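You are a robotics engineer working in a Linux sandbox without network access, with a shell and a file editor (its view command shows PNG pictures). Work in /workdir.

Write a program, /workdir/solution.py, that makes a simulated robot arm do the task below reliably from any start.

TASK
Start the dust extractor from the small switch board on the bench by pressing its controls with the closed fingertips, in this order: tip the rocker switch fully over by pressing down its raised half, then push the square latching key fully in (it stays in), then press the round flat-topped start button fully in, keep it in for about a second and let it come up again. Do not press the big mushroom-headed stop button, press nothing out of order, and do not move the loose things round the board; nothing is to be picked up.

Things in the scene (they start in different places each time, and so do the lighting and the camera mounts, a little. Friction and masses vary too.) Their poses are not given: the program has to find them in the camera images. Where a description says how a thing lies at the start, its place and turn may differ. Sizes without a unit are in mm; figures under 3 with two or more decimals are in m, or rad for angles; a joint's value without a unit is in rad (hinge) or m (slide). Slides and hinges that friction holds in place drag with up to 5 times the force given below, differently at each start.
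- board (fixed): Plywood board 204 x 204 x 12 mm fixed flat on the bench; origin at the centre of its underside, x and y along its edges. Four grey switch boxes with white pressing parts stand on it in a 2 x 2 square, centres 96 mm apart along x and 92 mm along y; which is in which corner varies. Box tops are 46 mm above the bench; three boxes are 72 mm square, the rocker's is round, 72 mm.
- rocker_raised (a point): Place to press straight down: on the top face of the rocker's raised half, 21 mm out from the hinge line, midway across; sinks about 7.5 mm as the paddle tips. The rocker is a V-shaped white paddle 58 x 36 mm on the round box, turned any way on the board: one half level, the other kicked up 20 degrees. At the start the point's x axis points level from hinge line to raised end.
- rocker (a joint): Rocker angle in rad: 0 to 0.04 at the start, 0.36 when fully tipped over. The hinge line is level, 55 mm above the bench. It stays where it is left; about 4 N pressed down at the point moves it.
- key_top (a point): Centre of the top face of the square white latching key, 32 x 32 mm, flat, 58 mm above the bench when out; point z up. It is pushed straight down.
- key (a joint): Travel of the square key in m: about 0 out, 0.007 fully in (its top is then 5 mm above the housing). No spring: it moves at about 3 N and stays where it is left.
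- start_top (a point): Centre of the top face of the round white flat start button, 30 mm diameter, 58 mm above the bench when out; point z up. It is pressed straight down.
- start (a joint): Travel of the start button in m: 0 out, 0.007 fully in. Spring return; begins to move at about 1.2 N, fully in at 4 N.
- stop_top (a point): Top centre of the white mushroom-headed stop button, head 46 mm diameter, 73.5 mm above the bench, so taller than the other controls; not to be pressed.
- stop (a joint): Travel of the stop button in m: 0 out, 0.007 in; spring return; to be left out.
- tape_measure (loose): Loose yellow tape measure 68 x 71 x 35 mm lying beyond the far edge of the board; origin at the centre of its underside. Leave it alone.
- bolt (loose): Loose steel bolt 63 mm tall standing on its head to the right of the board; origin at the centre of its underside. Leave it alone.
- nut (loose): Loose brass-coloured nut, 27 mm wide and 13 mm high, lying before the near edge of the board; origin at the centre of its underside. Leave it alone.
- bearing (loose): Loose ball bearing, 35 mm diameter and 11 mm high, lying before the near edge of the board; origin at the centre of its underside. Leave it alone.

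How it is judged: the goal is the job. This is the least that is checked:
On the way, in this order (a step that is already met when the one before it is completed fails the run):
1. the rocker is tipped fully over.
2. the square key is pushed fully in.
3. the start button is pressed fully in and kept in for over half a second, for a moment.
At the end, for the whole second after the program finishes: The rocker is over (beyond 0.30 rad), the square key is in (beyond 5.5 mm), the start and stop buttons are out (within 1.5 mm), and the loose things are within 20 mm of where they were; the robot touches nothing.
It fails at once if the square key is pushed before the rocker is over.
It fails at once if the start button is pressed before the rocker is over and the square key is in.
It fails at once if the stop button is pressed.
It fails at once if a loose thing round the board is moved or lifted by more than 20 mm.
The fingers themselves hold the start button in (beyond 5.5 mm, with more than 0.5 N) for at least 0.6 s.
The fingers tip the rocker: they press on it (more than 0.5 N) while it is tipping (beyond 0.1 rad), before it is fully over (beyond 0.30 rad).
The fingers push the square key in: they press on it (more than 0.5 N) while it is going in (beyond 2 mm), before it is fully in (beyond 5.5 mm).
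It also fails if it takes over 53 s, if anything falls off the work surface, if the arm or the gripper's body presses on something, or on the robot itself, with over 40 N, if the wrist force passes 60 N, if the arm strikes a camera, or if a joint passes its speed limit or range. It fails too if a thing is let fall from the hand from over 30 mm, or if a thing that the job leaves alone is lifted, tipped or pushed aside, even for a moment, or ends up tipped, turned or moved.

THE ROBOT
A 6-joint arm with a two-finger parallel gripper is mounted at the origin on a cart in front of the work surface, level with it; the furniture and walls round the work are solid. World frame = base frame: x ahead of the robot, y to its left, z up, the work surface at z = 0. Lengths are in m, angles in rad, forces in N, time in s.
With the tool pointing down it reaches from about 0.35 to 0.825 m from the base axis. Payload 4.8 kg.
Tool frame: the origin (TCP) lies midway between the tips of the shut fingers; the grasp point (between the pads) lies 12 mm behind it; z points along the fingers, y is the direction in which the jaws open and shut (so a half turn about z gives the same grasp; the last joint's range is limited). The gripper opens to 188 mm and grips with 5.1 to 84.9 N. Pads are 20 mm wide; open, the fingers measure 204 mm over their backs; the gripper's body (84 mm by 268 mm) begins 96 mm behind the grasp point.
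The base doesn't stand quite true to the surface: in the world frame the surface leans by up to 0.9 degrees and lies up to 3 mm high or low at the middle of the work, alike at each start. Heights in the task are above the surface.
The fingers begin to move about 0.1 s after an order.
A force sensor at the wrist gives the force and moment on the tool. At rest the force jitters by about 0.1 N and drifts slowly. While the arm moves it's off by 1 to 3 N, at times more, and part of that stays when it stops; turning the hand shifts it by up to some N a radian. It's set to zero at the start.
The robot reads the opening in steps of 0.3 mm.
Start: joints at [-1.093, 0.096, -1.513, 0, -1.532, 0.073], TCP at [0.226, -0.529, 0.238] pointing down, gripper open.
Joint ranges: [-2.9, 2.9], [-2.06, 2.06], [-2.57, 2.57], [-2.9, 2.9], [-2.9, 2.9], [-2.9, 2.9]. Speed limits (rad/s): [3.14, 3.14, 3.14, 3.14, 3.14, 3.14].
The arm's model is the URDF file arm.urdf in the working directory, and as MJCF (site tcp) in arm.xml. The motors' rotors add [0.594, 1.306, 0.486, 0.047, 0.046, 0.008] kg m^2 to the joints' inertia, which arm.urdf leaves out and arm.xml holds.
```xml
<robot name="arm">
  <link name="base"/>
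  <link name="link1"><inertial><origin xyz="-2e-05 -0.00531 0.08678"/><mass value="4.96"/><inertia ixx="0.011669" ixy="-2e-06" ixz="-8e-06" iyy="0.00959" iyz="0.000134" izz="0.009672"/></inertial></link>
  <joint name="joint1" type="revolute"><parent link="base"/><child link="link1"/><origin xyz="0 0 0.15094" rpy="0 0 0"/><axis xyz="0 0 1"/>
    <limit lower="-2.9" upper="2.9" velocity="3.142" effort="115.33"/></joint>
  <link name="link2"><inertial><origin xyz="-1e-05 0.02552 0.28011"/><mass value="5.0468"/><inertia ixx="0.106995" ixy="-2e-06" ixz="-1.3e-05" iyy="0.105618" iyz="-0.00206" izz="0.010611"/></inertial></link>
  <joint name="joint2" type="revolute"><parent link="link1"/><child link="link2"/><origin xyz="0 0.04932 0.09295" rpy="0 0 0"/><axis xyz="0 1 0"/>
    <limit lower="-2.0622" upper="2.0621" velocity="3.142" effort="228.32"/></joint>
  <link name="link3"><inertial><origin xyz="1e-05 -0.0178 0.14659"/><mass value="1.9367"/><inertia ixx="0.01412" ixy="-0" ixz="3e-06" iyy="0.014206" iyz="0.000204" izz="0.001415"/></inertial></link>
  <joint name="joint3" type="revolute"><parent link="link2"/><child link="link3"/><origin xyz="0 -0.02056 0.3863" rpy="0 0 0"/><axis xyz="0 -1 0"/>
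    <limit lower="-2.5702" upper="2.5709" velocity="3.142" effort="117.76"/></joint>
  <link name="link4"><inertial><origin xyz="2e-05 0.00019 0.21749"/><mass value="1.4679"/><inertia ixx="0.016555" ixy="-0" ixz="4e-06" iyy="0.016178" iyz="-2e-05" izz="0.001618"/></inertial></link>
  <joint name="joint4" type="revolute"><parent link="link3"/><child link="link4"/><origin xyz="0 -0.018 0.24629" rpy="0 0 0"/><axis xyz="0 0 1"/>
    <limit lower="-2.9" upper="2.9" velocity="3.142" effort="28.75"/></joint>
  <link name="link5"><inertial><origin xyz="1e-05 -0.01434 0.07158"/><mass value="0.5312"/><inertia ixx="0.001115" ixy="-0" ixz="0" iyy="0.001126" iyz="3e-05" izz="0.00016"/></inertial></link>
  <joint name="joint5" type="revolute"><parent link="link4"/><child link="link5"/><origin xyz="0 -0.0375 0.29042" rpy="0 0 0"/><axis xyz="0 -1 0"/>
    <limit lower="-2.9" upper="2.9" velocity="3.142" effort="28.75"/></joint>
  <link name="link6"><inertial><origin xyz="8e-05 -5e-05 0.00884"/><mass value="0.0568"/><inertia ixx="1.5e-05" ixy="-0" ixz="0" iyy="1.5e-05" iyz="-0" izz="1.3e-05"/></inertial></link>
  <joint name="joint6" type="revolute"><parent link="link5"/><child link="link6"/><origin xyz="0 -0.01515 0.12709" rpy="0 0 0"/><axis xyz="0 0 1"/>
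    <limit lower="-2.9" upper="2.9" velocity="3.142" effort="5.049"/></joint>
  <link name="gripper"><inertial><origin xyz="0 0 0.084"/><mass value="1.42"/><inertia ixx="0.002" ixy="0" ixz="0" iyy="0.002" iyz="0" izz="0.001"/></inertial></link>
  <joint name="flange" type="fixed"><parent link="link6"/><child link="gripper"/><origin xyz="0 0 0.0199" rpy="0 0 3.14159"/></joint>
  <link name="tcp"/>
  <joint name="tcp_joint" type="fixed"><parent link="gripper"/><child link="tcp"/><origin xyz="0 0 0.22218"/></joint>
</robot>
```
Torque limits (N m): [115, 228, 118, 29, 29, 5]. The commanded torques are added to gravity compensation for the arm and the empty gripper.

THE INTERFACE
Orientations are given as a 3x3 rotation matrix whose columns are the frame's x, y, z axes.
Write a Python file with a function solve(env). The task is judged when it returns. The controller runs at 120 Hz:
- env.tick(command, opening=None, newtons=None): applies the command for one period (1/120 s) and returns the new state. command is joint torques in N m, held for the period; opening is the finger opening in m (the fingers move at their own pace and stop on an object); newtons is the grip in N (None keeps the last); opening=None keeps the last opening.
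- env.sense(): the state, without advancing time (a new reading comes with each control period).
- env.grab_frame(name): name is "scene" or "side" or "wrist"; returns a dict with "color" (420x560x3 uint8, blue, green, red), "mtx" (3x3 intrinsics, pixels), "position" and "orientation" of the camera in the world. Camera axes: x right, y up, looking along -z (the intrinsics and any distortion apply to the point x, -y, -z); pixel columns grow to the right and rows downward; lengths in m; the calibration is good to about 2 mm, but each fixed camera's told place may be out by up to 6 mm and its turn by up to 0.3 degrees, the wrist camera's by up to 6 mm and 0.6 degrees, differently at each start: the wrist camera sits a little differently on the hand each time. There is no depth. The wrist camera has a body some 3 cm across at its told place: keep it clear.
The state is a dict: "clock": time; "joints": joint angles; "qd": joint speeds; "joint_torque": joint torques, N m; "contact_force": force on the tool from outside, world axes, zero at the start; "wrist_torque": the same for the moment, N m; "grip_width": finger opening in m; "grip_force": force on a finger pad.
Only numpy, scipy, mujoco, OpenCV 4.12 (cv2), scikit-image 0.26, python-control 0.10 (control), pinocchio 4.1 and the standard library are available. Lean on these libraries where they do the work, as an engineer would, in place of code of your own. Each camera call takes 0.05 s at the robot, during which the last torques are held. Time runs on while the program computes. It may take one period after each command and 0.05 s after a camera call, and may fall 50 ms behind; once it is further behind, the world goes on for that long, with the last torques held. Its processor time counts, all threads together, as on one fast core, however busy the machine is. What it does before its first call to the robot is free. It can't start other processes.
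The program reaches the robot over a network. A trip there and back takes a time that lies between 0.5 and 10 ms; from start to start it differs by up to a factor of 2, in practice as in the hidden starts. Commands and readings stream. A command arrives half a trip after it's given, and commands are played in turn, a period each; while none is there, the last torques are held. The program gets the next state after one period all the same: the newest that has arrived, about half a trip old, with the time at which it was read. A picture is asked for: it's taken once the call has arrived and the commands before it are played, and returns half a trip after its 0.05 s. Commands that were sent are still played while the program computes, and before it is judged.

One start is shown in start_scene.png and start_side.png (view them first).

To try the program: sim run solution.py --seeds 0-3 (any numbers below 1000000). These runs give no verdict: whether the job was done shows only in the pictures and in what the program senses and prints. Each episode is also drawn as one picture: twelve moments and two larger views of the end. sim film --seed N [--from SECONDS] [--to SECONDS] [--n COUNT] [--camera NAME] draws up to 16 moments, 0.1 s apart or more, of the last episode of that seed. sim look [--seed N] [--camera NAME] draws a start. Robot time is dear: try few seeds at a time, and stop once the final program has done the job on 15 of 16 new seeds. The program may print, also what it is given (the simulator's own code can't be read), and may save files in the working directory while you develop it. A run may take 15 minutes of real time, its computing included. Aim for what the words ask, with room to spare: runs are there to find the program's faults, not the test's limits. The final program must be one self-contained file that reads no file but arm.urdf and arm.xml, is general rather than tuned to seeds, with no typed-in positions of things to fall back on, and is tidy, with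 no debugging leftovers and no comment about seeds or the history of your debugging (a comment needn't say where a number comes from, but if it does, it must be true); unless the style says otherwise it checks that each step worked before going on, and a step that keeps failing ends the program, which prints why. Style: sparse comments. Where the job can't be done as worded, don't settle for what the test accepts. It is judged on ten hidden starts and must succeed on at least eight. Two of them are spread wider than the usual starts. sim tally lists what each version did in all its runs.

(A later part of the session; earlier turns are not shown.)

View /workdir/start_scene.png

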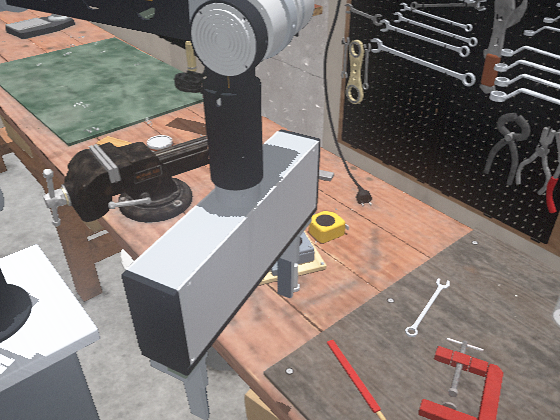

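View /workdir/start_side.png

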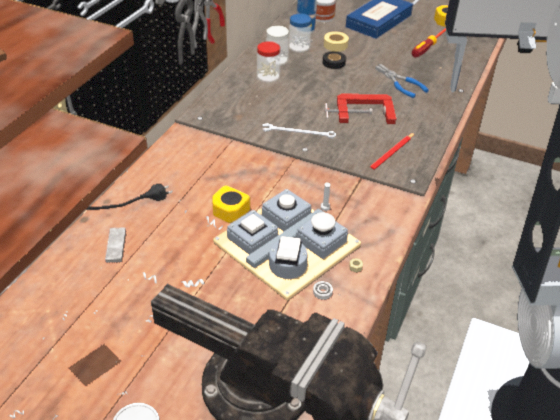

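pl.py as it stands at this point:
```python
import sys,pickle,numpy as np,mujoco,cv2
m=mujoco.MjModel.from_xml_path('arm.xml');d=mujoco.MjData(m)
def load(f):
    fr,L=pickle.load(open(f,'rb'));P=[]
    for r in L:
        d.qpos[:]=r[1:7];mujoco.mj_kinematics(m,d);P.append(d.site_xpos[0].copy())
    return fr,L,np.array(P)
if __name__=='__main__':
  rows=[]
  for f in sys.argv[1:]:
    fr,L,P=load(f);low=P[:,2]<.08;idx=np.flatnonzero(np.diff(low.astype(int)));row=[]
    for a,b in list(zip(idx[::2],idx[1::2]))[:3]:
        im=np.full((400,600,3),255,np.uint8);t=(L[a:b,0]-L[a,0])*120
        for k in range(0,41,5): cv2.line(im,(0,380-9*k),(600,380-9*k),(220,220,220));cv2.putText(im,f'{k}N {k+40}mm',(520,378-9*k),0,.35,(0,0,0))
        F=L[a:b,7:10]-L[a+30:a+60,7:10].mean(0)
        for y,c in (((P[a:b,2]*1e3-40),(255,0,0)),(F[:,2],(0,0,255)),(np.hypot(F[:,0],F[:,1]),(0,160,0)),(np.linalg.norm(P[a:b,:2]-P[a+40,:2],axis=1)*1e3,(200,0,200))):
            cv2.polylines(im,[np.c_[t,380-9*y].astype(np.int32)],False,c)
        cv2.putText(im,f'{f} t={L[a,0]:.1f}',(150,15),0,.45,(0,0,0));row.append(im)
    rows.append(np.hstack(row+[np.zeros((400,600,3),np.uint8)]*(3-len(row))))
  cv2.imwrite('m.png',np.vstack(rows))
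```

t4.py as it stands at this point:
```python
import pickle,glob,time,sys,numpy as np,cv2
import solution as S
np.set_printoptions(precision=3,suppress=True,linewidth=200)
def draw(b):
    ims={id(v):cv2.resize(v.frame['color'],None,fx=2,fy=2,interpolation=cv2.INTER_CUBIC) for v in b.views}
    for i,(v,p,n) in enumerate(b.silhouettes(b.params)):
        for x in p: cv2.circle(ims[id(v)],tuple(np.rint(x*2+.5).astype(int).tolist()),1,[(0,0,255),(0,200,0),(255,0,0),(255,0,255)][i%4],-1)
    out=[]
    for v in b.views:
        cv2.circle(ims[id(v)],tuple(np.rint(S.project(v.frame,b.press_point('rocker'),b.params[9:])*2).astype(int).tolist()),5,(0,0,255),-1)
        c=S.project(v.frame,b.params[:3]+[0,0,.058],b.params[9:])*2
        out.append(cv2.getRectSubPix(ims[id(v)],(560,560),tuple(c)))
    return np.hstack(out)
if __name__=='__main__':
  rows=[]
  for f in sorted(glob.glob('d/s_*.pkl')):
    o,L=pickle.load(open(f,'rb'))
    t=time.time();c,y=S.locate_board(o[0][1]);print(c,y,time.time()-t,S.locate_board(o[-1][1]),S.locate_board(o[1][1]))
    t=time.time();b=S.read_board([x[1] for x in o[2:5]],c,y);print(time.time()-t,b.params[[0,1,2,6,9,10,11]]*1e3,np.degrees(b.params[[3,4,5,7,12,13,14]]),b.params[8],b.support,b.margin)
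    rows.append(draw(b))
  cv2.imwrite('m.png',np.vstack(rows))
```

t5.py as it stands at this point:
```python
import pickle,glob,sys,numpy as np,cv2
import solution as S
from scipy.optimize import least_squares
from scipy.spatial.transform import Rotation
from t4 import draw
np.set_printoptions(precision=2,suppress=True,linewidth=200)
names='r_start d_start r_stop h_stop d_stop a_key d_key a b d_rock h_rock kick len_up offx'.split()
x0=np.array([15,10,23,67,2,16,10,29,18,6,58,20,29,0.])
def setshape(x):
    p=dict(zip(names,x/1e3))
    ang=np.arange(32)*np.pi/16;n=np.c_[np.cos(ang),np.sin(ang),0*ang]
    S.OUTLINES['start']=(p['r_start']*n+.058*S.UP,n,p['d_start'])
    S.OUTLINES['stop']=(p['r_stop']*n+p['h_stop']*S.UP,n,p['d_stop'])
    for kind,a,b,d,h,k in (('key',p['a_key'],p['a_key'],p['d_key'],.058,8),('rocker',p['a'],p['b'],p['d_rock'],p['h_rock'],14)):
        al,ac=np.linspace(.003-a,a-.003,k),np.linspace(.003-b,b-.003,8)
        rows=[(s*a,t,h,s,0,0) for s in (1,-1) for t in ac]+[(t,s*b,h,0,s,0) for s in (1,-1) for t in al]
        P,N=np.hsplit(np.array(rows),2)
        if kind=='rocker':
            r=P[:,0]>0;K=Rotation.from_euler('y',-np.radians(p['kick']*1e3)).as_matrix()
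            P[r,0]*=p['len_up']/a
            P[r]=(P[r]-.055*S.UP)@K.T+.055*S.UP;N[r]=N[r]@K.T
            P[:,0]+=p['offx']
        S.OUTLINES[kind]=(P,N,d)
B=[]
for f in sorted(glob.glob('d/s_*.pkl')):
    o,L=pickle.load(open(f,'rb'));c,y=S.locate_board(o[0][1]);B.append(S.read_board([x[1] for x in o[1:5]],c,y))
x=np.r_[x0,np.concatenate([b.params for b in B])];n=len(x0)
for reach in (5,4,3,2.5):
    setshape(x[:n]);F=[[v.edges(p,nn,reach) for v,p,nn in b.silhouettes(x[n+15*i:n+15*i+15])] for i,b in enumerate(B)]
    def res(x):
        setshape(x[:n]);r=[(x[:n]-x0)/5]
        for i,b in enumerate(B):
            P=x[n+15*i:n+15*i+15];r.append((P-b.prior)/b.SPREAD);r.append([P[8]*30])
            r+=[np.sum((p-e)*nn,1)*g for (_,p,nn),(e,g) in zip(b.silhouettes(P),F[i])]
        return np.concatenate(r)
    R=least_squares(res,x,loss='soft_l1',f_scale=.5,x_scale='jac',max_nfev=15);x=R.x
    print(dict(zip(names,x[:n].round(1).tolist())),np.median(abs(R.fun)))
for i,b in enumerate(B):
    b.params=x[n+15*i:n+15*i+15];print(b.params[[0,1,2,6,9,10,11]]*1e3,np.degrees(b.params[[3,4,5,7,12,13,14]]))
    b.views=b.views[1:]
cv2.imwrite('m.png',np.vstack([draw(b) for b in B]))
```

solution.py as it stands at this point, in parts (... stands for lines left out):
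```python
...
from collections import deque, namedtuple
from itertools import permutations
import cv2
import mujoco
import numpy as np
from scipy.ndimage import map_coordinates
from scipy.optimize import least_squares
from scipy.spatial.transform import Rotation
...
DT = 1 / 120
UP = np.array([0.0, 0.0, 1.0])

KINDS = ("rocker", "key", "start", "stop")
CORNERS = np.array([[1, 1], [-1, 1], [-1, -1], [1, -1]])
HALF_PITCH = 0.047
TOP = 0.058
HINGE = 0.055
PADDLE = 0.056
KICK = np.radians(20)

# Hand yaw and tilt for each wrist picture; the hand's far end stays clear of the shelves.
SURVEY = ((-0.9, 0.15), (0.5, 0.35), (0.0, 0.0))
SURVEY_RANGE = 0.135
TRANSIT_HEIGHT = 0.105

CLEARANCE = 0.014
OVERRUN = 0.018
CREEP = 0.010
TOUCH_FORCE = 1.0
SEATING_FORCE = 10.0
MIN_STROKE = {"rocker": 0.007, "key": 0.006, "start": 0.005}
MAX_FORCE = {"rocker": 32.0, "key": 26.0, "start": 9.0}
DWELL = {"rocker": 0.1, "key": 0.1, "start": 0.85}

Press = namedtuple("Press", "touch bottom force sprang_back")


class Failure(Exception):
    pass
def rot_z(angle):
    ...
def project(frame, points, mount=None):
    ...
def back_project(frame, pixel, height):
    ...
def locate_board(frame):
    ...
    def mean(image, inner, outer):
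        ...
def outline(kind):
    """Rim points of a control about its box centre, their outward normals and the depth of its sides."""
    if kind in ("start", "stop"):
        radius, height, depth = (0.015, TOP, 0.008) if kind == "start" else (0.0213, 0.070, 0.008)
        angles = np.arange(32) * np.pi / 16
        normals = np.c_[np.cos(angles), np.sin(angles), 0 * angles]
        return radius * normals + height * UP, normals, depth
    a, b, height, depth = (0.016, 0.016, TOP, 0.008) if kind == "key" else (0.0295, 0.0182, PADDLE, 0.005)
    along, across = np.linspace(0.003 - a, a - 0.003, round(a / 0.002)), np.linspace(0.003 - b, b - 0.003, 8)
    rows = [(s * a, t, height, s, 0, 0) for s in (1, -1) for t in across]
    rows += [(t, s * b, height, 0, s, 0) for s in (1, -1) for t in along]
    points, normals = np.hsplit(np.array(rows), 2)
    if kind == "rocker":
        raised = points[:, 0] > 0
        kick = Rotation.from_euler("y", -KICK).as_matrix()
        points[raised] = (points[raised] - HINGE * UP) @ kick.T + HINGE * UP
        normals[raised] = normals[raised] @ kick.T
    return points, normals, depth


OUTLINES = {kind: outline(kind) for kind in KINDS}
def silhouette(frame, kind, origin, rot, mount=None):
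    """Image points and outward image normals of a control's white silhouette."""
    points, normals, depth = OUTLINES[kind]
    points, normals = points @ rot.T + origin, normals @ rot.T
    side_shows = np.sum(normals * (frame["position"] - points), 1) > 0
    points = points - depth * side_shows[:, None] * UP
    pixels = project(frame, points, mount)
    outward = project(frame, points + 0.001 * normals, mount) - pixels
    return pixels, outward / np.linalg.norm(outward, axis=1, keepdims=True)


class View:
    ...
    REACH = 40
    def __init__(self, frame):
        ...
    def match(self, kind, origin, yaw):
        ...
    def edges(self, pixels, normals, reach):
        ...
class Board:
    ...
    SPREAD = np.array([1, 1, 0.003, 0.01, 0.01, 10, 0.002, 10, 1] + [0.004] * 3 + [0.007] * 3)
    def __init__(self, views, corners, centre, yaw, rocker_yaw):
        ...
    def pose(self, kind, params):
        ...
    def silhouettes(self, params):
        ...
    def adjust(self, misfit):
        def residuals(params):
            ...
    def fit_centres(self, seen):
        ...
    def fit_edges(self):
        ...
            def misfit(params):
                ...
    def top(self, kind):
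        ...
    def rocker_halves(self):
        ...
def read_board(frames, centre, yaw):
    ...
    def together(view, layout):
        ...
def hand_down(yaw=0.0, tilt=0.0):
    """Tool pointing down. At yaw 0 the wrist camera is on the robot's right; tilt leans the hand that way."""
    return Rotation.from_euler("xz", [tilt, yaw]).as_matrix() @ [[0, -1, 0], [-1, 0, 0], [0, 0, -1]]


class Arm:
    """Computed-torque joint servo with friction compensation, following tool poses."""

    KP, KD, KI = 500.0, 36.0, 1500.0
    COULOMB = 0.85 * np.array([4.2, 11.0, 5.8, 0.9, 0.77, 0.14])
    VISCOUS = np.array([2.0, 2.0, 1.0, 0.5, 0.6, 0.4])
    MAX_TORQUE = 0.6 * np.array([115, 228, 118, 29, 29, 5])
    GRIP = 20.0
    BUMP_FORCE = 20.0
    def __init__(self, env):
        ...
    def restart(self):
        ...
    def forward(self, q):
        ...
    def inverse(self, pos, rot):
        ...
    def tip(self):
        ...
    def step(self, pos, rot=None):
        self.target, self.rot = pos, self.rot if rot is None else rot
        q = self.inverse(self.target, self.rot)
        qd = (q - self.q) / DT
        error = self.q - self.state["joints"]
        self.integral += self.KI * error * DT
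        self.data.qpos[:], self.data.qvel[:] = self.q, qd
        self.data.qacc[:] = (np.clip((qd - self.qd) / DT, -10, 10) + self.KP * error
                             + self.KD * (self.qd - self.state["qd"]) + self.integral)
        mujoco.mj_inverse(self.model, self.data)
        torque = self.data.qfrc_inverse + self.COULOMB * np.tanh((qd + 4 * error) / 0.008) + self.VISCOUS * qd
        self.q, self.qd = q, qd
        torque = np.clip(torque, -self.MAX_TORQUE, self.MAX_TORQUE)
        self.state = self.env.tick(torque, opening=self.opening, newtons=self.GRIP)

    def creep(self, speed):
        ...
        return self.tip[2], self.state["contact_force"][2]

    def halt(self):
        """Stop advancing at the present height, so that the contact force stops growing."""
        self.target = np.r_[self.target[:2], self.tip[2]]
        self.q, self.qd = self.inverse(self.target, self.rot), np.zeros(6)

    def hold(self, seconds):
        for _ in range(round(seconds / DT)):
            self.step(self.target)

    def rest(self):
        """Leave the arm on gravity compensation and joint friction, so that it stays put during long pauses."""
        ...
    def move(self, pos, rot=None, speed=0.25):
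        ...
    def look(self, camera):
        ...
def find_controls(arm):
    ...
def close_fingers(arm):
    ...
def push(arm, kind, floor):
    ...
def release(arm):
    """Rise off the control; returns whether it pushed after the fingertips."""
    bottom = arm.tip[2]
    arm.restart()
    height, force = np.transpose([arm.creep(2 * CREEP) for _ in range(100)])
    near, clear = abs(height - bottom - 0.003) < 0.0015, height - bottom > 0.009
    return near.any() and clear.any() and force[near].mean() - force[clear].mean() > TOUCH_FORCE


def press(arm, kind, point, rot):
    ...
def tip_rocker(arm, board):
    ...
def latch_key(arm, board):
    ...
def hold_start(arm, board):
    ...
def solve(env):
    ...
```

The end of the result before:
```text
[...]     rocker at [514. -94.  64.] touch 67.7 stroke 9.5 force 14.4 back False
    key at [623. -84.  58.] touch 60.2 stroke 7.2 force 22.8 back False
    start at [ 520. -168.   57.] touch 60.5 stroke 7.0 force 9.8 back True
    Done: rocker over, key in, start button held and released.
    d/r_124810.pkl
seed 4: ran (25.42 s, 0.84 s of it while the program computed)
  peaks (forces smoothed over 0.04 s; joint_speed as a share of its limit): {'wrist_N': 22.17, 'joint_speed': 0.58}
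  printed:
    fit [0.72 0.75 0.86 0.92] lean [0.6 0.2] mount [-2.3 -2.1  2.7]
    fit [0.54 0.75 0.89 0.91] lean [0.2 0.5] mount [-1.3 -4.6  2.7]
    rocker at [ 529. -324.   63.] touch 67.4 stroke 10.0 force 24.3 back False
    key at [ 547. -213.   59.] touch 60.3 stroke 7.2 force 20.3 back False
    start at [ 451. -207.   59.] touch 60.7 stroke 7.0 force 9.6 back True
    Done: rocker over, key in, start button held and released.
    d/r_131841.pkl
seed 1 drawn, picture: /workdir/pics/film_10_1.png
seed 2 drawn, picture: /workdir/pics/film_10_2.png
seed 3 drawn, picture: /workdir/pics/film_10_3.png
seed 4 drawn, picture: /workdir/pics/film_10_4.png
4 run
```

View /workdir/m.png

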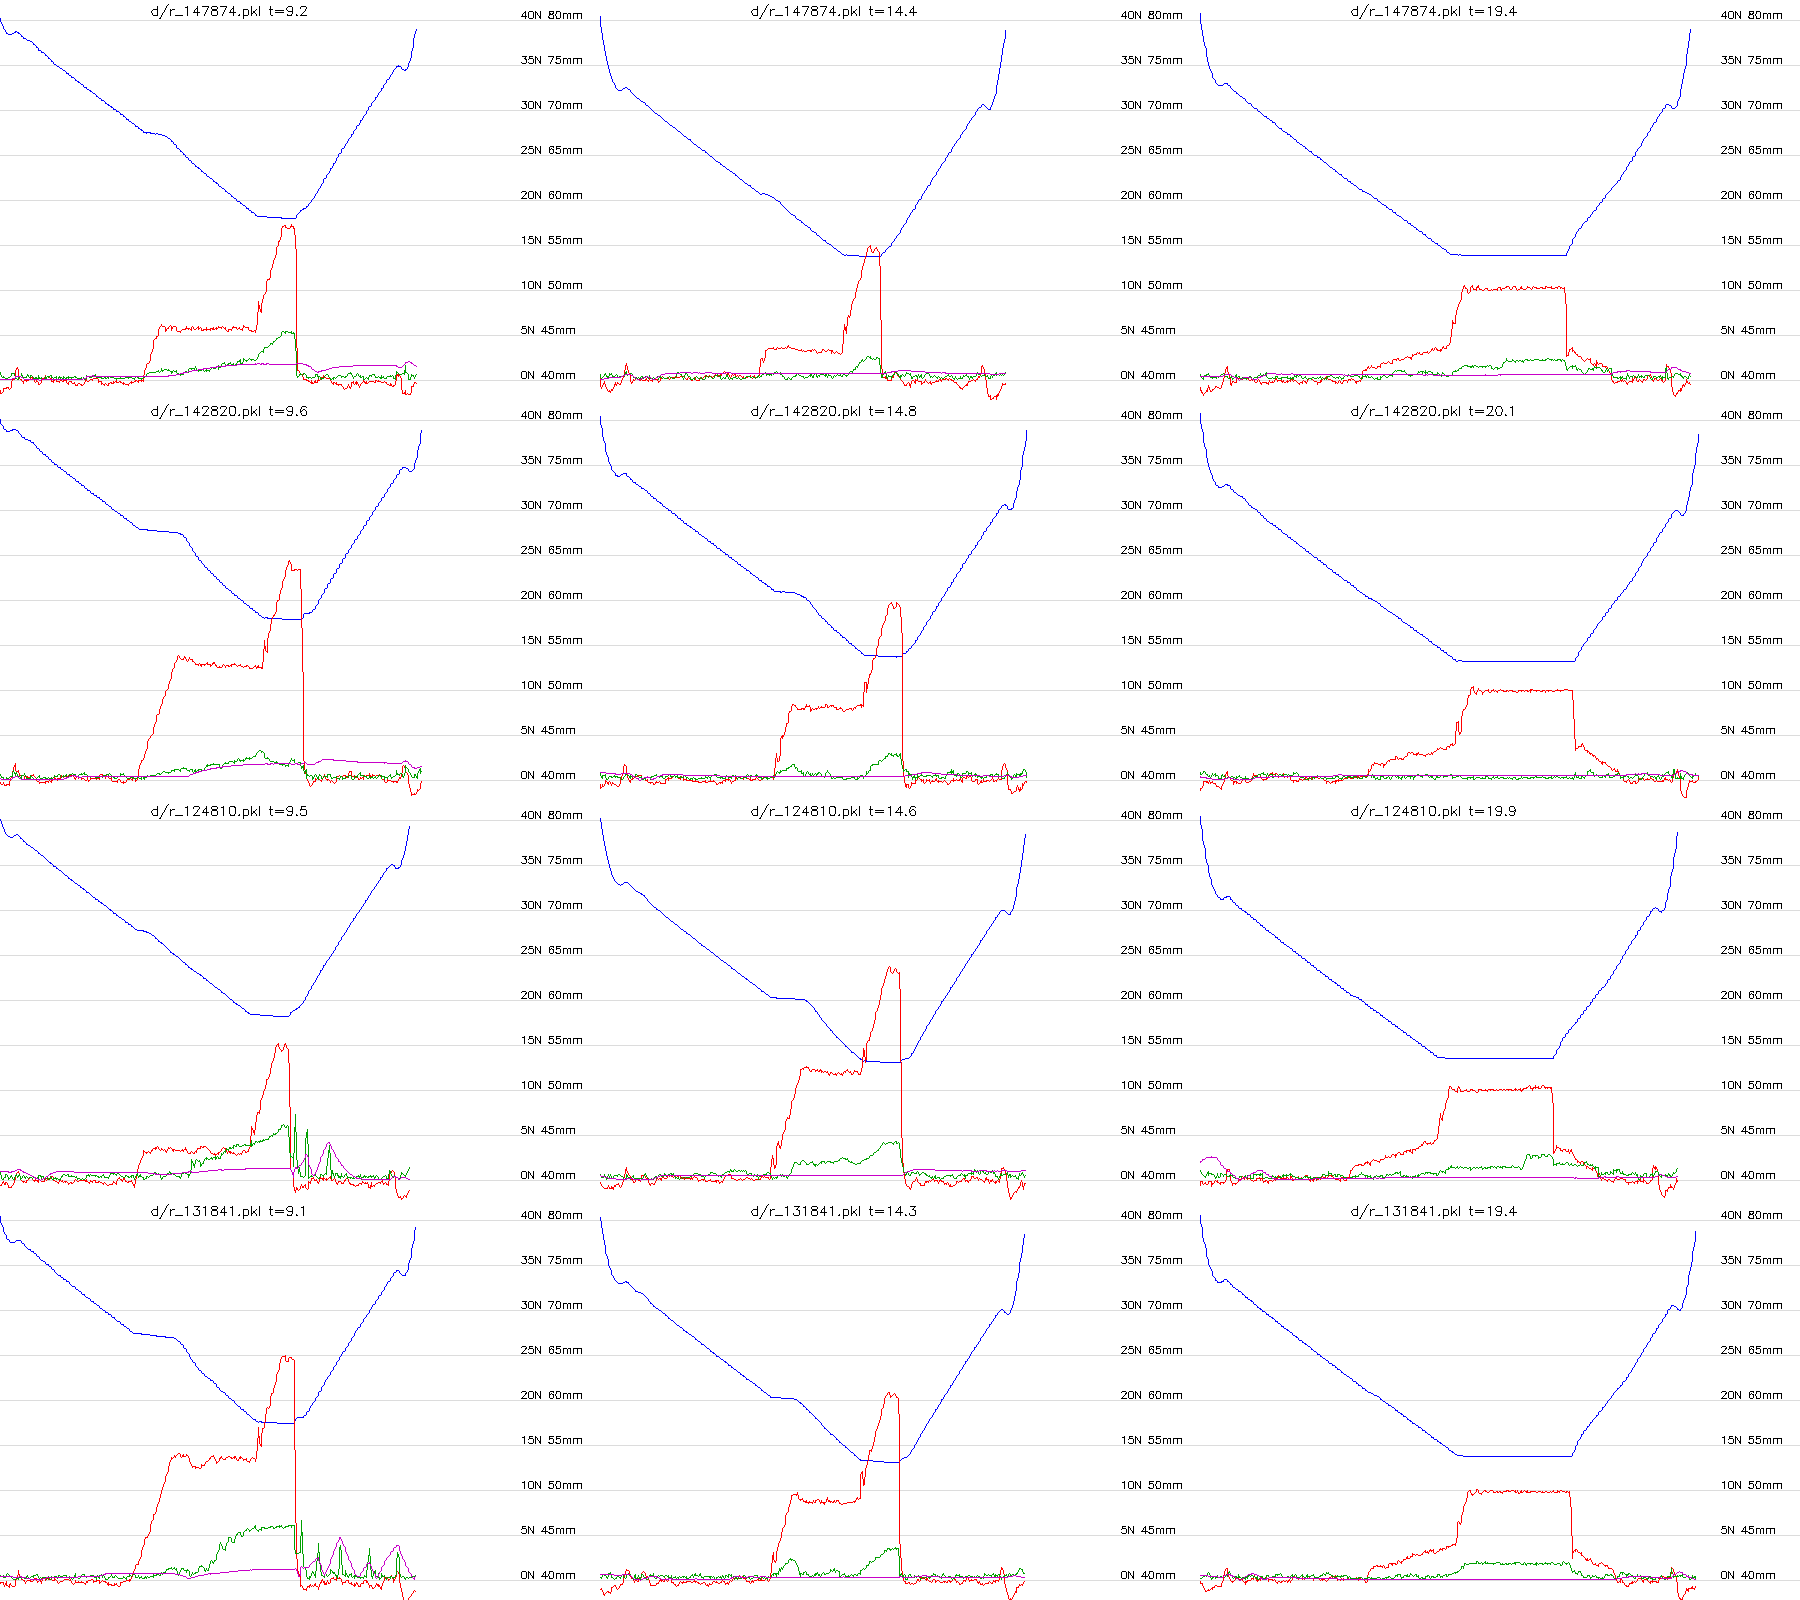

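```bash
cd /workdir; python3 - <<'E'
import numpy as np
from pl import load
np.set_printoptions(precision=2,suppress=True,linewidth=200)
fr,L,P=load('d/r_131841.pkl')
i=np.searchsorted(L[:,0],11.5)
for k in range(i,i+110,3): print('%.2f'%L[k,0],(L[k,1:7]-L[i,1:7])*1e3,L[k,7:10],L[k,11:17])
E
sed -i "s#for f in sorted(glob.glob('d/s_\*.pkl')):#for f in sorted(glob.glob('d/r_*.pkl')):#; s#c,y=S.locate_board(o\[0\]\[1\]);B.append(S.read_board(\[x\[1\] for x in o\[1:5\]\],c,y))#_,c,y=S.locate_board(o[0][1]);B.append(S.read_board([x[1] for x in o[1:4]],c,y))#; /b.views=b.views/d; s/max_nfev=15/max_nfev=8/; s/^x0=.*/x0=np.array([15,8,21.3,70,8,16,8,29.5,18,5,56,20,29.5,0.])/" t5.py; sed -i "s/b.press_point('rocker')/b.rocker_halves()[0][0]/" t4.py; cp m.png m2.png; sed -i 's/^cv2.imwrite.*/cv2.imwrite("m.png",np.vstack([draw(b) for b in B[:3]]))/' t5.py; python3 t5.py
```

View /workdir/m.png

```text
11.50 [0. 0. 0. 0. 0. 0.] [-5.04 -1.61 21.72] [ 8.81  6.31 -9.97  3.1   0.69 -0.13]
11.53 [ 0.01  0.01  0.01 -0.01 -0.02 -0.01] [-5.24 -1.61 21.7 ] [ 8.67  6.52 -9.98  3.11  0.68 -0.13]
11.55 [-0.02  0.01  0.01  0.03 -0.01  0.  ] [-5.09 -1.54 21.82] [  8.81   6.23 -10.08   3.13   0.68  -0.13]
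11.57 [ 0.04 -0.    0.09 -0.19 -0.23  0.04] [-3.1  -0.94 16.98] [  0.19 -18.76   9.8   -0.26  -0.89   0.02]
11.60 [ 0.38 -0.09  1.1  -0.03 -1.75 -0.14] [-1.28 -1.5  -1.55] [-0.6  -6.22  0.33  0.41 -0.95  0.03]
11.62 [ 0.31 -0.11  1.5   6.53 -1.7  -1.02] [ 1.98  3.5  -3.51] [ -0.71 -11.36   4.76  -0.66  -0.8    0.07]
11.65 [ 1.63 -0.15  1.6   4.01 -2.05 -1.26] [-0.2  -0.53 -3.86] [ -3.27 -13.35   5.89  -1.01  -0.82   0.03]
11.68 [ 2.74 -0.46  1.81  2.28 -2.49 -4.13] [ 0.65  0.73 -3.81] [ -5.45 -12.6    5.7   -1.    -0.85   0.13]
11.70 [ 3.66 -0.89  2.15  1.03 -3.1  -4.81] [ 0.15  0.65 -3.67] [ -5.4  -12.81   6.05  -0.76  -0.79   0.14]
11.72 [ 4.29 -1.4   2.58  1.13 -3.8  -4.77] [ 0.87  1.62 -3.38] [ -4.96 -12.33   5.76  -0.74  -0.81   0.15]
11.75 [ 4.82 -1.95  3.01  1.01 -4.59 -4.8 ] [ 0.51  1.07 -3.38] [ -5.08 -12.19   5.6   -0.73  -0.84   0.15]
11.78 [ 4.43 -2.55  3.47  1.8  -5.45 -4.79] [ 2.33  4.39 -3.86] [ -8.4  -11.69   5.54  -1.31  -0.85   0.15]
11.80 [ 3.05 -3.11  3.95  0.96 -6.46 -4.86] [ 0.79  0.93 -3.05] [ -6.19 -11.79   5.64  -0.83  -0.81   0.15]
11.82 [ 1.22 -3.66  4.45  0.87 -7.47 -4.84] [-0.04  0.74 -2.94] [ -3.19 -11.79   5.46  -0.64  -0.81   0.15]
11.85 [-0.55 -4.16  4.91  0.98 -8.5  -4.85] [ 0.18  0.62 -2.89] [ -2.18 -12.32   5.83  -0.82  -0.79   0.15]
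11.88 [-2.17 -4.67  5.36  0.91 -9.54 -4.84] [-0.77  0.31 -2.71] [  1.92 -12.14   5.66  -0.62  -0.79   0.16]
11.90 [ -3.69  -5.17   5.83   0.93 -10.55  -4.84] [-0.34  0.42 -2.67] [  4.65 -12.22   5.69  -0.46  -0.79   0.16]
11.93 [ -5.1   -5.68   6.28   0.96 -11.5   -4.84] [-0.22  0.7  -2.46] [  5.35 -12.18   5.58  -0.4   -0.81   0.16]
11.95 [ -5.91  -6.17   6.72   0.16 -12.49  -4.77] [-1.8  -1.88 -2.54] [  8.28 -12.07   5.56   0.01  -0.79   0.16]
11.97 [ -5.48  -6.69   7.2    0.88 -13.46  -4.75] [ 0.66  0.55 -3.29] [  8.68 -12.4    5.73   0.11  -0.79   0.16]
12.00 [ -4.07  -7.19   7.66   0.87 -14.41  -4.75] [ 0.35 -0.1  -3.06] [  4.56 -12.09   5.82  -0.51  -0.79   0.16]
12.03 [ -2.65  -7.69   8.14   1.05 -15.38  -4.73] [ 0.49  1.13 -3.03] [  3.35 -11.63   5.51  -0.66  -0.82   0.17]
12.05 [ -1.32  -8.13   8.66   1.01 -16.33  -4.74] [ 0.16  0.63 -3.12] [  3.2  -12.14   5.72  -0.57  -0.79   0.17]
12.07 [ -0.06  -8.56   9.17   0.94 -17.28  -4.74] [ 0.36  1.   -3.2 ] [  1.38 -12.31   5.76  -0.63  -0.81   0.17]
12.10 [  1.05  -9.02   9.65   1.04 -18.26  -4.74] [ 0.46  0.92 -3.18] [ -1.88 -12.06   5.69  -0.76  -0.81   0.17]
12.12 [  2.1   -9.48  10.14   0.98 -19.28  -4.74] [ 0.06  1.29 -3.39] [ -4.57 -12.06   5.72  -0.89  -0.8    0.18]
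12.15 [  3.02  -9.94  10.62   0.99 -20.29  -4.74] [ 0.07  1.15 -3.03] [ -6.18 -12.11   5.71  -1.02  -0.8    0.18]
12.18 [  3.85 -10.35  11.08   1.02 -21.3   -4.74] [ 0.06  1.61 -3.03] [ -5.16 -12.05   5.63  -0.9   -0.78   0.18]
12.20 [  3.85 -10.81  11.52   1.63 -22.23  -4.56] [ 1.92  3.99 -3.63] [ -8.16 -11.7    5.63  -1.37  -0.82   0.18]
12.22 [  2.92 -11.24  11.98   0.98 -23.17  -3.56] [ 0.04  1.07 -3.72] [ -6.35 -12.27   5.86  -1.06  -0.79   0.17]
12.25 [  1.58 -11.67  12.46   0.87 -24.09  -2.37] [ 0.31  1.43 -3.55] [ -3.13 -11.78   5.55  -0.76  -0.8    0.16]
12.28 [  0.29 -12.08  12.95   0.99 -25.02  -1.38] [ 0.65  1.51 -3.29] [ -3.09 -12.28   5.75  -0.93  -0.8    0.15]
12.30 [ -0.87 -12.49  13.44   0.89 -25.95  -0.74] [-0.34  0.47 -3.59] [ -0.2  -12.38   5.78  -0.84  -0.8    0.14]
12.32 [ -1.93 -12.93  13.91   0.93 -26.86  -0.54] [ 0.13  1.51 -2.35] [  2.49 -12.08   5.78  -0.74  -0.77   0.14]
12.35 [ -2.87 -13.37  14.38   0.95 -27.74  -0.53] [ 0.46  1.09 -2.56] [  4.47 -12.12   5.72  -0.58  -0.79   0.14]
12.38 [ -3.7  -13.83  14.85   0.9  -28.59  -0.54] [ 0.21  0.8  -2.51] [  5.92 -12.     5.63  -0.47  -0.79   0.14]
12.40 [ -4.42 -14.27  15.34   0.95 -29.41  -0.54] [ 0.4   0.8  -3.04] [  5.14 -11.83   5.47  -0.57  -0.82   0.14]
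{'r_start': 14.7, 'd_start': 8.7, 'r_stop': 21.5, 'h_stop': 69.1, 'd_stop': 8.1, 'a_key': 15.8, 'd_key': 9.2, 'a': 27.7, 'b': 18.1, 'd_rock': 6.1, 'h_rock': 55.9, 'kick': 13.3, 'len_up': 31.7, 'offx': -1.2} 0.2869469256071729
{'r_start': 14.7, 'd_start': 8.6, 'r_stop': 21.5, 'h_stop': 69.1, 'd_stop': 8.0, 'a_key': 15.9, 'd_key': 9.0, 'a': 26.3, 'b': 18.1, 'd_rock': 5.9, 'h_rock': 55.9, 'kick': 13.6, 'len_up': 33.2, 'offx': -2.6} 0.2637101000115395
{'r_start': 14.7, 'd_start': 8.7, 'r_stop': 21.5, 'h_stop': 69.0, 'd_stop': 8.0, 'a_key': 15.8, 'd_key': 9.1, 'a': 24.9, 'b': 18.1, 'd_rock': 5.9, 'h_rock': 55.8, 'kick': 12.2, 'len_up': 34.4, 'offx': -4.0} 0.25904126209877343
{'r_start': 14.8, 'd_start': 8.6, 'r_stop': 21.4, 'h_stop': 69.0, 'd_stop': 8.1, 'a_key': 15.8, 'd_key': 9.3, 'a': 23.5, 'b': 18.1, 'd_rock': 6.0, 'h_rock': 55.8, 'kick': 11.5, 'len_up': 35.7, 'offx': -5.4} 0.2528465815746414
[ 571.3  -125.49    0.45    1.     -0.34    0.82   -2.78] [  0.52   0.54  -4.81 232.46   0.07  -0.15  -0.24]
[ 494.98 -255.53    0.99    1.02   -1.19   -1.79    3.85] [  0.22   0.29  -3.96 239.02   0.03  -0.2   -0.12]
[ 543.12 -126.87    1.44    1.05    2.44    0.87   -0.05] [ 0.15  0.28 30.25 -2.24  0.32 -0.32  0.  ]
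[ 485.31 -200.11    0.98    1.02   -1.16    3.48    1.22] [ -0.05   0.43 -30.41 169.32   0.1    0.13   0.06]
```

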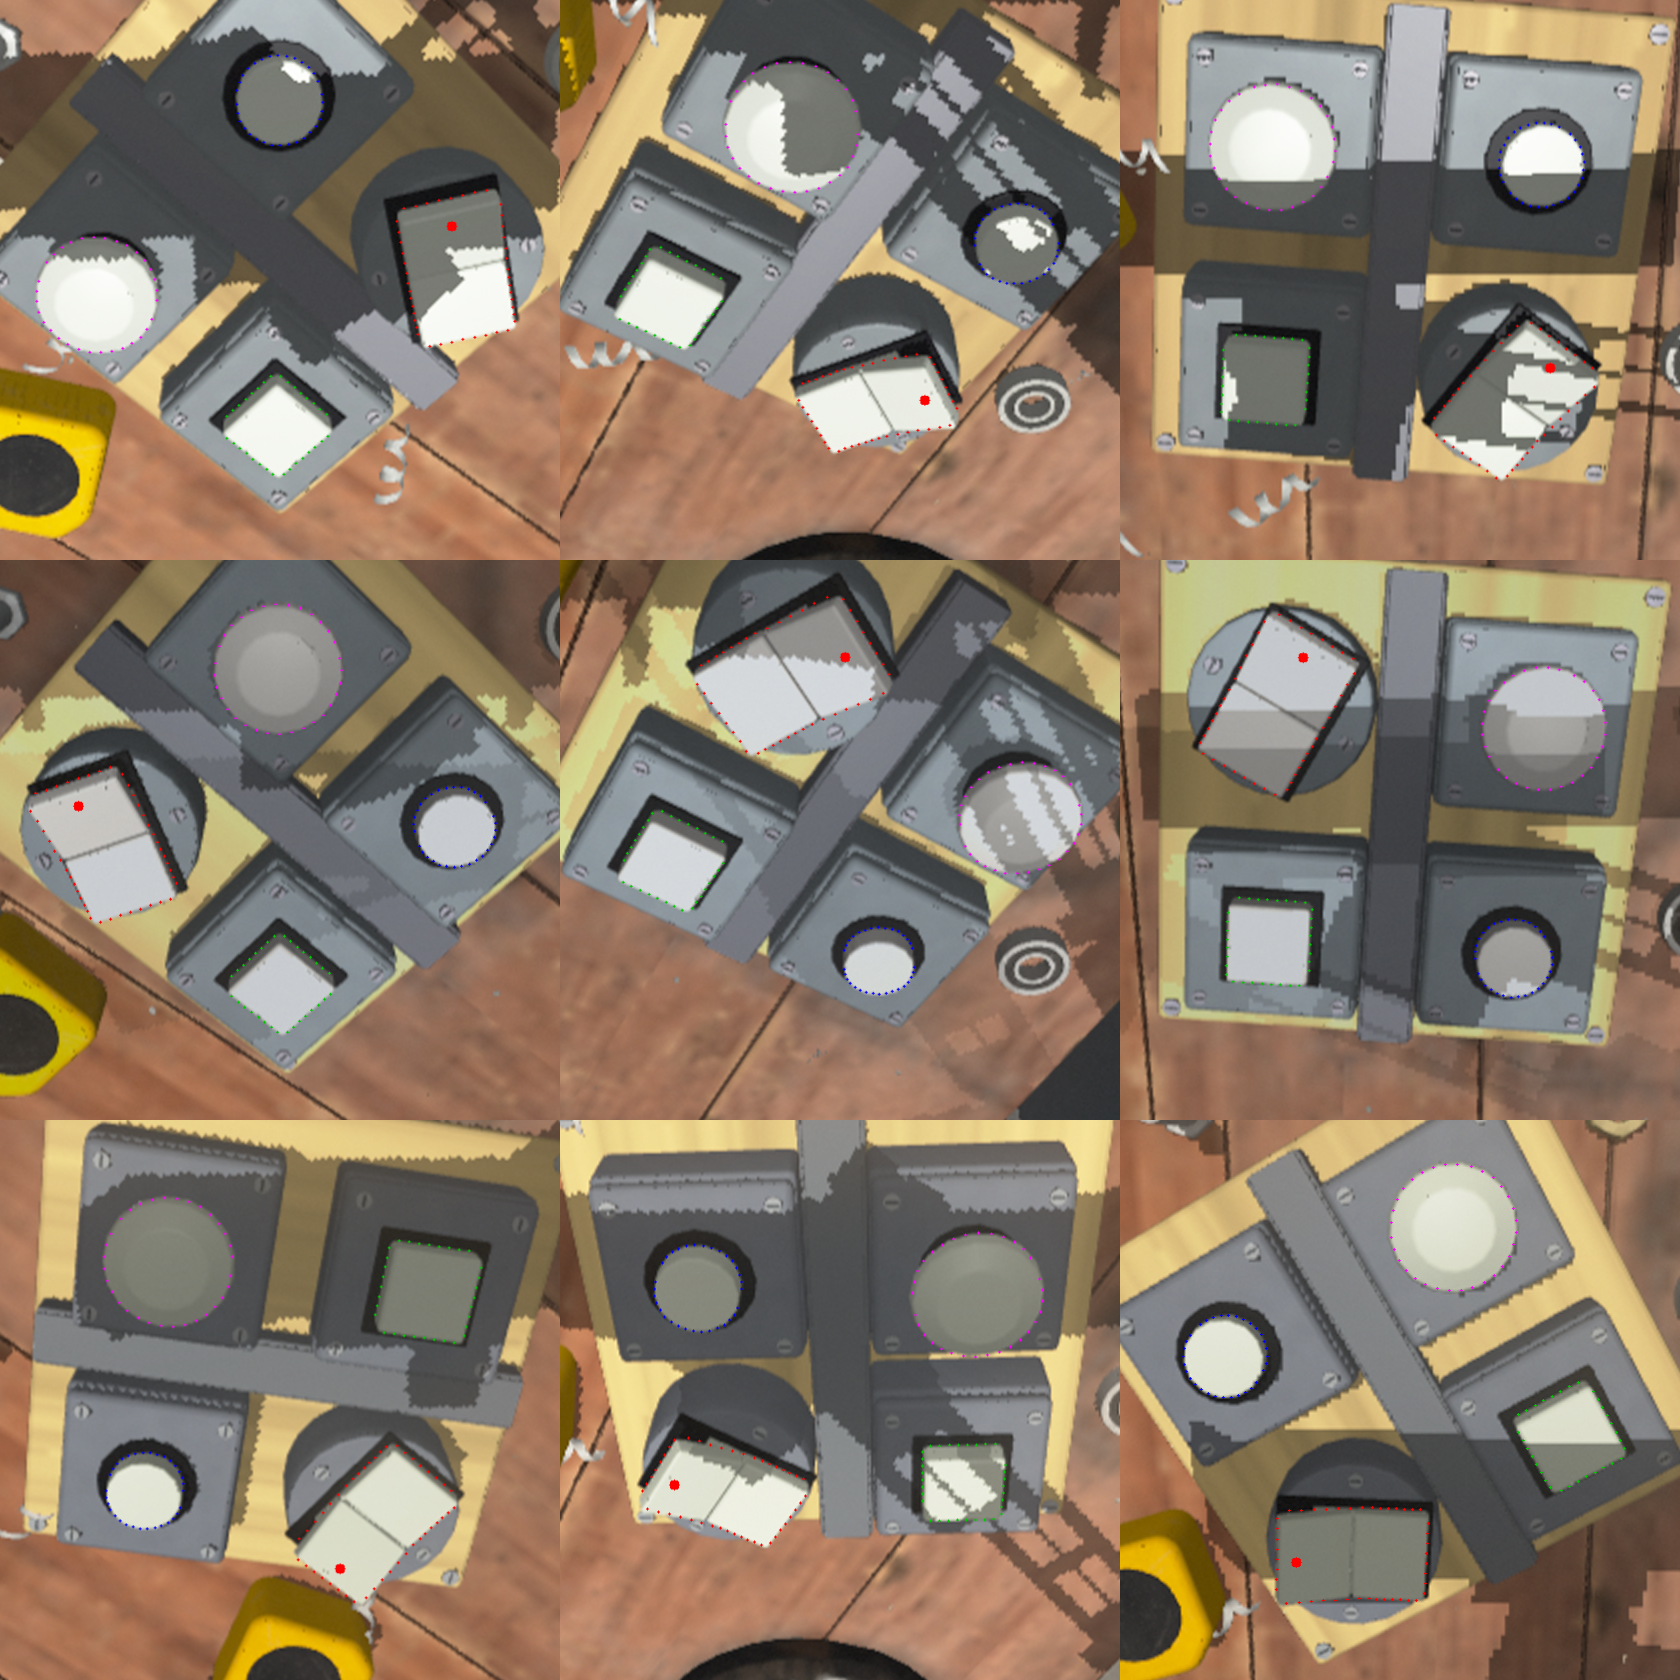

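```bash
cd /workdir; python3 - <<'E'
s=open('solution.py').read()
s=s.replace('''        normals[raised] = normals[raised] @ kick.T
''','''        normals[raised] = normals[raised] @ kick.T
        depth += 0.5 * (points[:, 2:] - PADDLE)
''')
s=s.replace('''        torque = self.data.qfrc_inverse + self.COULOMB * np.tanh((qd + 4 * error) / 0.008) + self.VISCOUS * qd
''','''        friction = self.COULOMB * np.tanh((qd + self.UNSTICK * error) / 0.008) + self.VISCOUS * qd
''').replace('''        torque = np.clip(torque, -self''','''        torque = np.clip(self.data.qfrc_inverse + friction, -self''')
s=s.replace('''    MAX_TORQUE =''','''    # Pushing the base joint through its friction on position error would make it hunt.
    UNSTICK = np.array([0, 4, 4, 2, 4, 4])
    MAX_TORQUE =''',1)
s=s.replace('''    def hold(self, seconds):''','''    def unload(self):
        """Let the contact force fade before leaving a surface."""
        integral = self.integral
        self.restart()
        for share in np.linspace(1, 0, 24):
            self.integral = share * integral
            self.step(self.target)

    def hold(self, seconds):''')
s=s.replace('''    bottom = arm.tip[2]
    arm.restart()''','''    bottom = arm.tip[2]
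    arm.unload()''').replace('"start": 0.85}','"start": 0.75}')
open('solution.py','w').write(s)
t=open('t5.py').read()
t=t.replace("kick len_up offx'","kick len_up wedge'").replace("29.5,0.])","29.5,5.])").replace("P[:,0]+=p['offx']","d=d+p['wedge']*100*(P[:,2:]-h)").replace("np.radians(p['kick']*1e3)","np.radians(19)")
open('t5.py','w').write(t)
E
python3 t5.py
```

```text
{'r_start': 14.8, 'd_start': 8.6, 'r_stop': 21.5, 'h_stop': 69.1, 'd_stop': 8.0, 'a_key': 15.9, 'd_key': 9.1, 'a': 29.1, 'b': 18.1, 'd_rock': 5.8, 'h_rock': 55.6, 'kick': 20.0, 'len_up': 31.1, 'wedge': 2.8} 0.28284738864349135
{'r_start': 14.7, 'd_start': 8.5, 'r_stop': 21.5, 'h_stop': 69.1, 'd_stop': 8.0, 'a_key': 15.8, 'd_key': 9.1, 'a': 29.0, 'b': 18.1, 'd_rock': 5.7, 'h_rock': 55.5, 'kick': 20.0, 'len_up': 31.3, 'wedge': 2.4} 0.2710882260049229
{'r_start': 14.7, 'd_start': 8.6, 'r_stop': 21.5, 'h_stop': 69.1, 'd_stop': 7.9, 'a_key': 15.8, 'd_key': 9.1, 'a': 29.0, 'b': 18.0, 'd_rock': 5.7, 'h_rock': 55.4, 'kick': 20.0, 'len_up': 31.2, 'wedge': 2.5} 0.2595288752457792
{'r_start': 14.8, 'd_start': 8.6, 'r_stop': 21.4, 'h_stop': 69.1, 'd_stop': 8.0, 'a_key': 15.8, 'd_key': 9.2, 'a': 29.1, 'b': 18.0, 'd_rock': 5.7, 'h_rock': 55.4, 'kick': 20.0, 'len_up': 31.2, 'wedge': 2.3} 0.2493293796919387
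[ 571.34 -125.43    0.53    1.01   -0.43    0.82   -2.63] [  0.57   0.49  -4.72 232.89   0.06  -0.17  -0.14]
[ 495.05 -255.41    0.99    1.04   -1.23   -1.96    4.07] [  0.39   0.25  -3.97 238.83   0.06  -0.2   -0.1 ]
[ 543.19 -126.77    1.45    1.06    2.99    0.82   -0.08] [ 0.24  0.24 30.26 -2.46  0.33 -0.23  0.04]
[ 485.3  -200.11    0.95    1.02   -1.06    3.28    1.27] [ -0.07   0.41 -30.42 169.54   0.13   0.14   0.07]
```

```bash
cd /workdir; python3 - <<'E'
s=open('solution.py').read()
s=s.replace('depth += 0.5 *','depth += 0.25 *').replace('PADDLE = 0.056\n','PADDLE = 0.0555\n')
s=s.replace('(0.016, 0.016, TOP, 0.008)','(0.016, 0.016, TOP, 0.009)').replace('(0.0295, 0.0182, PADDLE, 0.005)','(0.029, 0.018, PADDLE, 0.0057)')
s=s.replace('(0.015, TOP, 0.008)','(0.015, TOP, 0.0085)').replace('(0.0213, 0.070, 0.008)','(0.0215, 0.069, 0.008)')
s=s.replace('''        kick = Rotation''','''        points[raised, 0] /= np.cos(KICK)
        kick = Rotation''')
s=s.replace('points - depth * side_shows[:, None] * UP','points - depth * side_shows[:, None] * UP')
open('solution.py','w').write(s)
E
cat > t8.py <<'E'
import pickle,glob,numpy as np,solution as S
_f=S.Board.fit_edges;log=[]
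def fe(s): _f(s);log.append(np.array(list(s.support.values())).round(2))
S.Board.fit_edges=fe
rng=np.random.default_rng(0)
for f in sorted(glob.glob('d/r_*.pkl')):
    fr,L=pickle.load(open(f,'rb'));sc,c,y=S.locate_board(fr[0][1]);F=[x[1] for x in fr[1:4]]
    b=S.read_board(F,c,y);print(f,round(sc,2),(c-b.params[:2]).round(3),round(y-b.params[5],2),log[-2:],np.degrees(b.params[3:5]).round(1))
    for k in range(3):
        a=rng.uniform(0,6.3);b2=S.read_board(F,b.params[:2]+.022*np.array([np.cos(a),np.sin(a)]),b.params[5]+rng.choice([-.15,.15]))
        print('   off by',[round(1e3*np.linalg.norm(u-v),1) for u,v in ((b.top('key'),b2.top('key')),(b.top('start'),b2.top('start')),(b.rocker_halves()[0][0],b2.rocker_halves()[0][0]))],round(min(b2.support.values()),2))
    print('   wrong place',round(min(S.read_board(F,c+[.06,.03],y).support.values()),2))
E
python3 t8.py; cat solution.py wrap.txt > dev.py;  sim run dev.py --seeds 3-4; python3 pl.py d/r_124810.pkl d/r_131841.pkl
```

View /workdir/m.png

```text
d/r_124810.pkl 1.11 [-0.    -0.011] -0.01 [array([0.95, 0.99, 0.79, 0.94]), array([0.55, 1.  , 0.8 , 0.92])] [0.7 0.3]
   off by [np.float64(0.1), np.float64(0.1), np.float64(0.1)] 0.79
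   off by [np.float64(0.3), np.float64(0.2), np.float64(0.3)] 0.82
   off by [np.float64(0.0), np.float64(0.0), np.float64(0.1)] 0.79
   wrong place 0.05
d/r_131841.pkl 1.02 [-0.002 -0.003] -0.02 [array([0.86, 0.76, 0.92, 0.96]), array([0.6 , 0.77, 0.85, 0.95])] [0.2 0.1]
   off by [np.float64(5.3), np.float64(2.5), np.float64(2.2)] 0.1
   off by [np.float64(4.9), np.float64(2.5), np.float64(2.4)] 0.08
   off by [np.float64(5.5), np.float64(2.1), np.float64(7.0)] 0.18
   wrong place 0.12
d/r_142820.pkl 1.13 [ 0.001 -0.006] 0.08 [array([0.79, 0.96, 0.94, 0.97]), array([0.58, 0.97, 0.97, 0.95])] [0.2 0.4]
   off by [np.float64(0.0), np.float64(0.1), np.float64(0.1)] 0.8
   off by [np.float64(1.6), np.float64(0.3), np.float64(46.9)] 0.1
   off by [np.float64(1.0), np.float64(0.5), np.float64(3.3)] 0.25
   wrong place 0.04
d/r_147874.pkl 1.06 [0.007 0.01 ] -0.01 [array([0.9 , 0.95, 0.95, 0.82]), array([0.74, 0.95, 0.95, 0.85])] [-0.2  0.1]
   off by [np.float64(0.2), np.float64(0.7), np.float64(42.1)] 0.78
   off by [np.float64(3.2), np.float64(4.4), np.float64(3.8)] 0.3
   off by [np.float64(0.5), np.float64(13.8), np.float64(1.3)] 0.05
   wrong place 0.0
seed 3: ran (26.47 s, 0.68 s of it while the program computed)
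  peaks (forces smoothed over 0.04 s; joint_speed as a share of its limit): {'wrist_N': 20.51, 'joint_speed': 0.52}
  printed:
    fit [0.95 1.   0.8  0.94] lean [0.6 0.3] mount [-0.4  0.  -2.2]
    fit [0.53 1.   0.8  0.93] lean [0.1 0.3] mount [ 0.6  3.5 -3.6]
    rocker at [515. -93.  64.] touch 67.7 stroke 9.5 force 14.5 back False
    key at [623. -84.  59.] touch 60.2 stroke 7.2 force 23.1 back False
    start at [ 520. -168.   58.] touch 60.6 stroke 7.1 force 9.7 back True
    Done: rocker over, key in, start button held and released.
    d/r_124810.pkl
seed 4: ran (25.85 s, 0.64 s of it while the program computed)
  peaks (forces smoothed over 0.04 s; joint_speed as a share of its limit): {'wrist_N': 22.1, 'joint_speed': 0.58}
  printed:
    fit [0.89 0.78 0.92 0.98] lean [0.  0.1] mount [-1.7 -1.9  2.8]
    fit [0.58 0.76 0.84 0.98] lean [-0.4  0.1] mount [-0.4 -4.2  2.9]
    rocker at [ 529. -323.   64.] touch 67.4 stroke 10.0 force 24.8 back False
    key at [ 546. -213.   59.] touch 60.3 stroke 7.2 force 19.8 back False
    start at [ 451. -207.   59.] touch 60.7 stroke 7.0 force 9.4 back True
    Done: rocker over, key in, start button held and released.
    d/r_131841.pkl
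seed 3 drawn, picture: /workdir/pics/film_12_3.png
seed 4 drawn, picture: /workdir/pics/film_12_4.png
2 run
```

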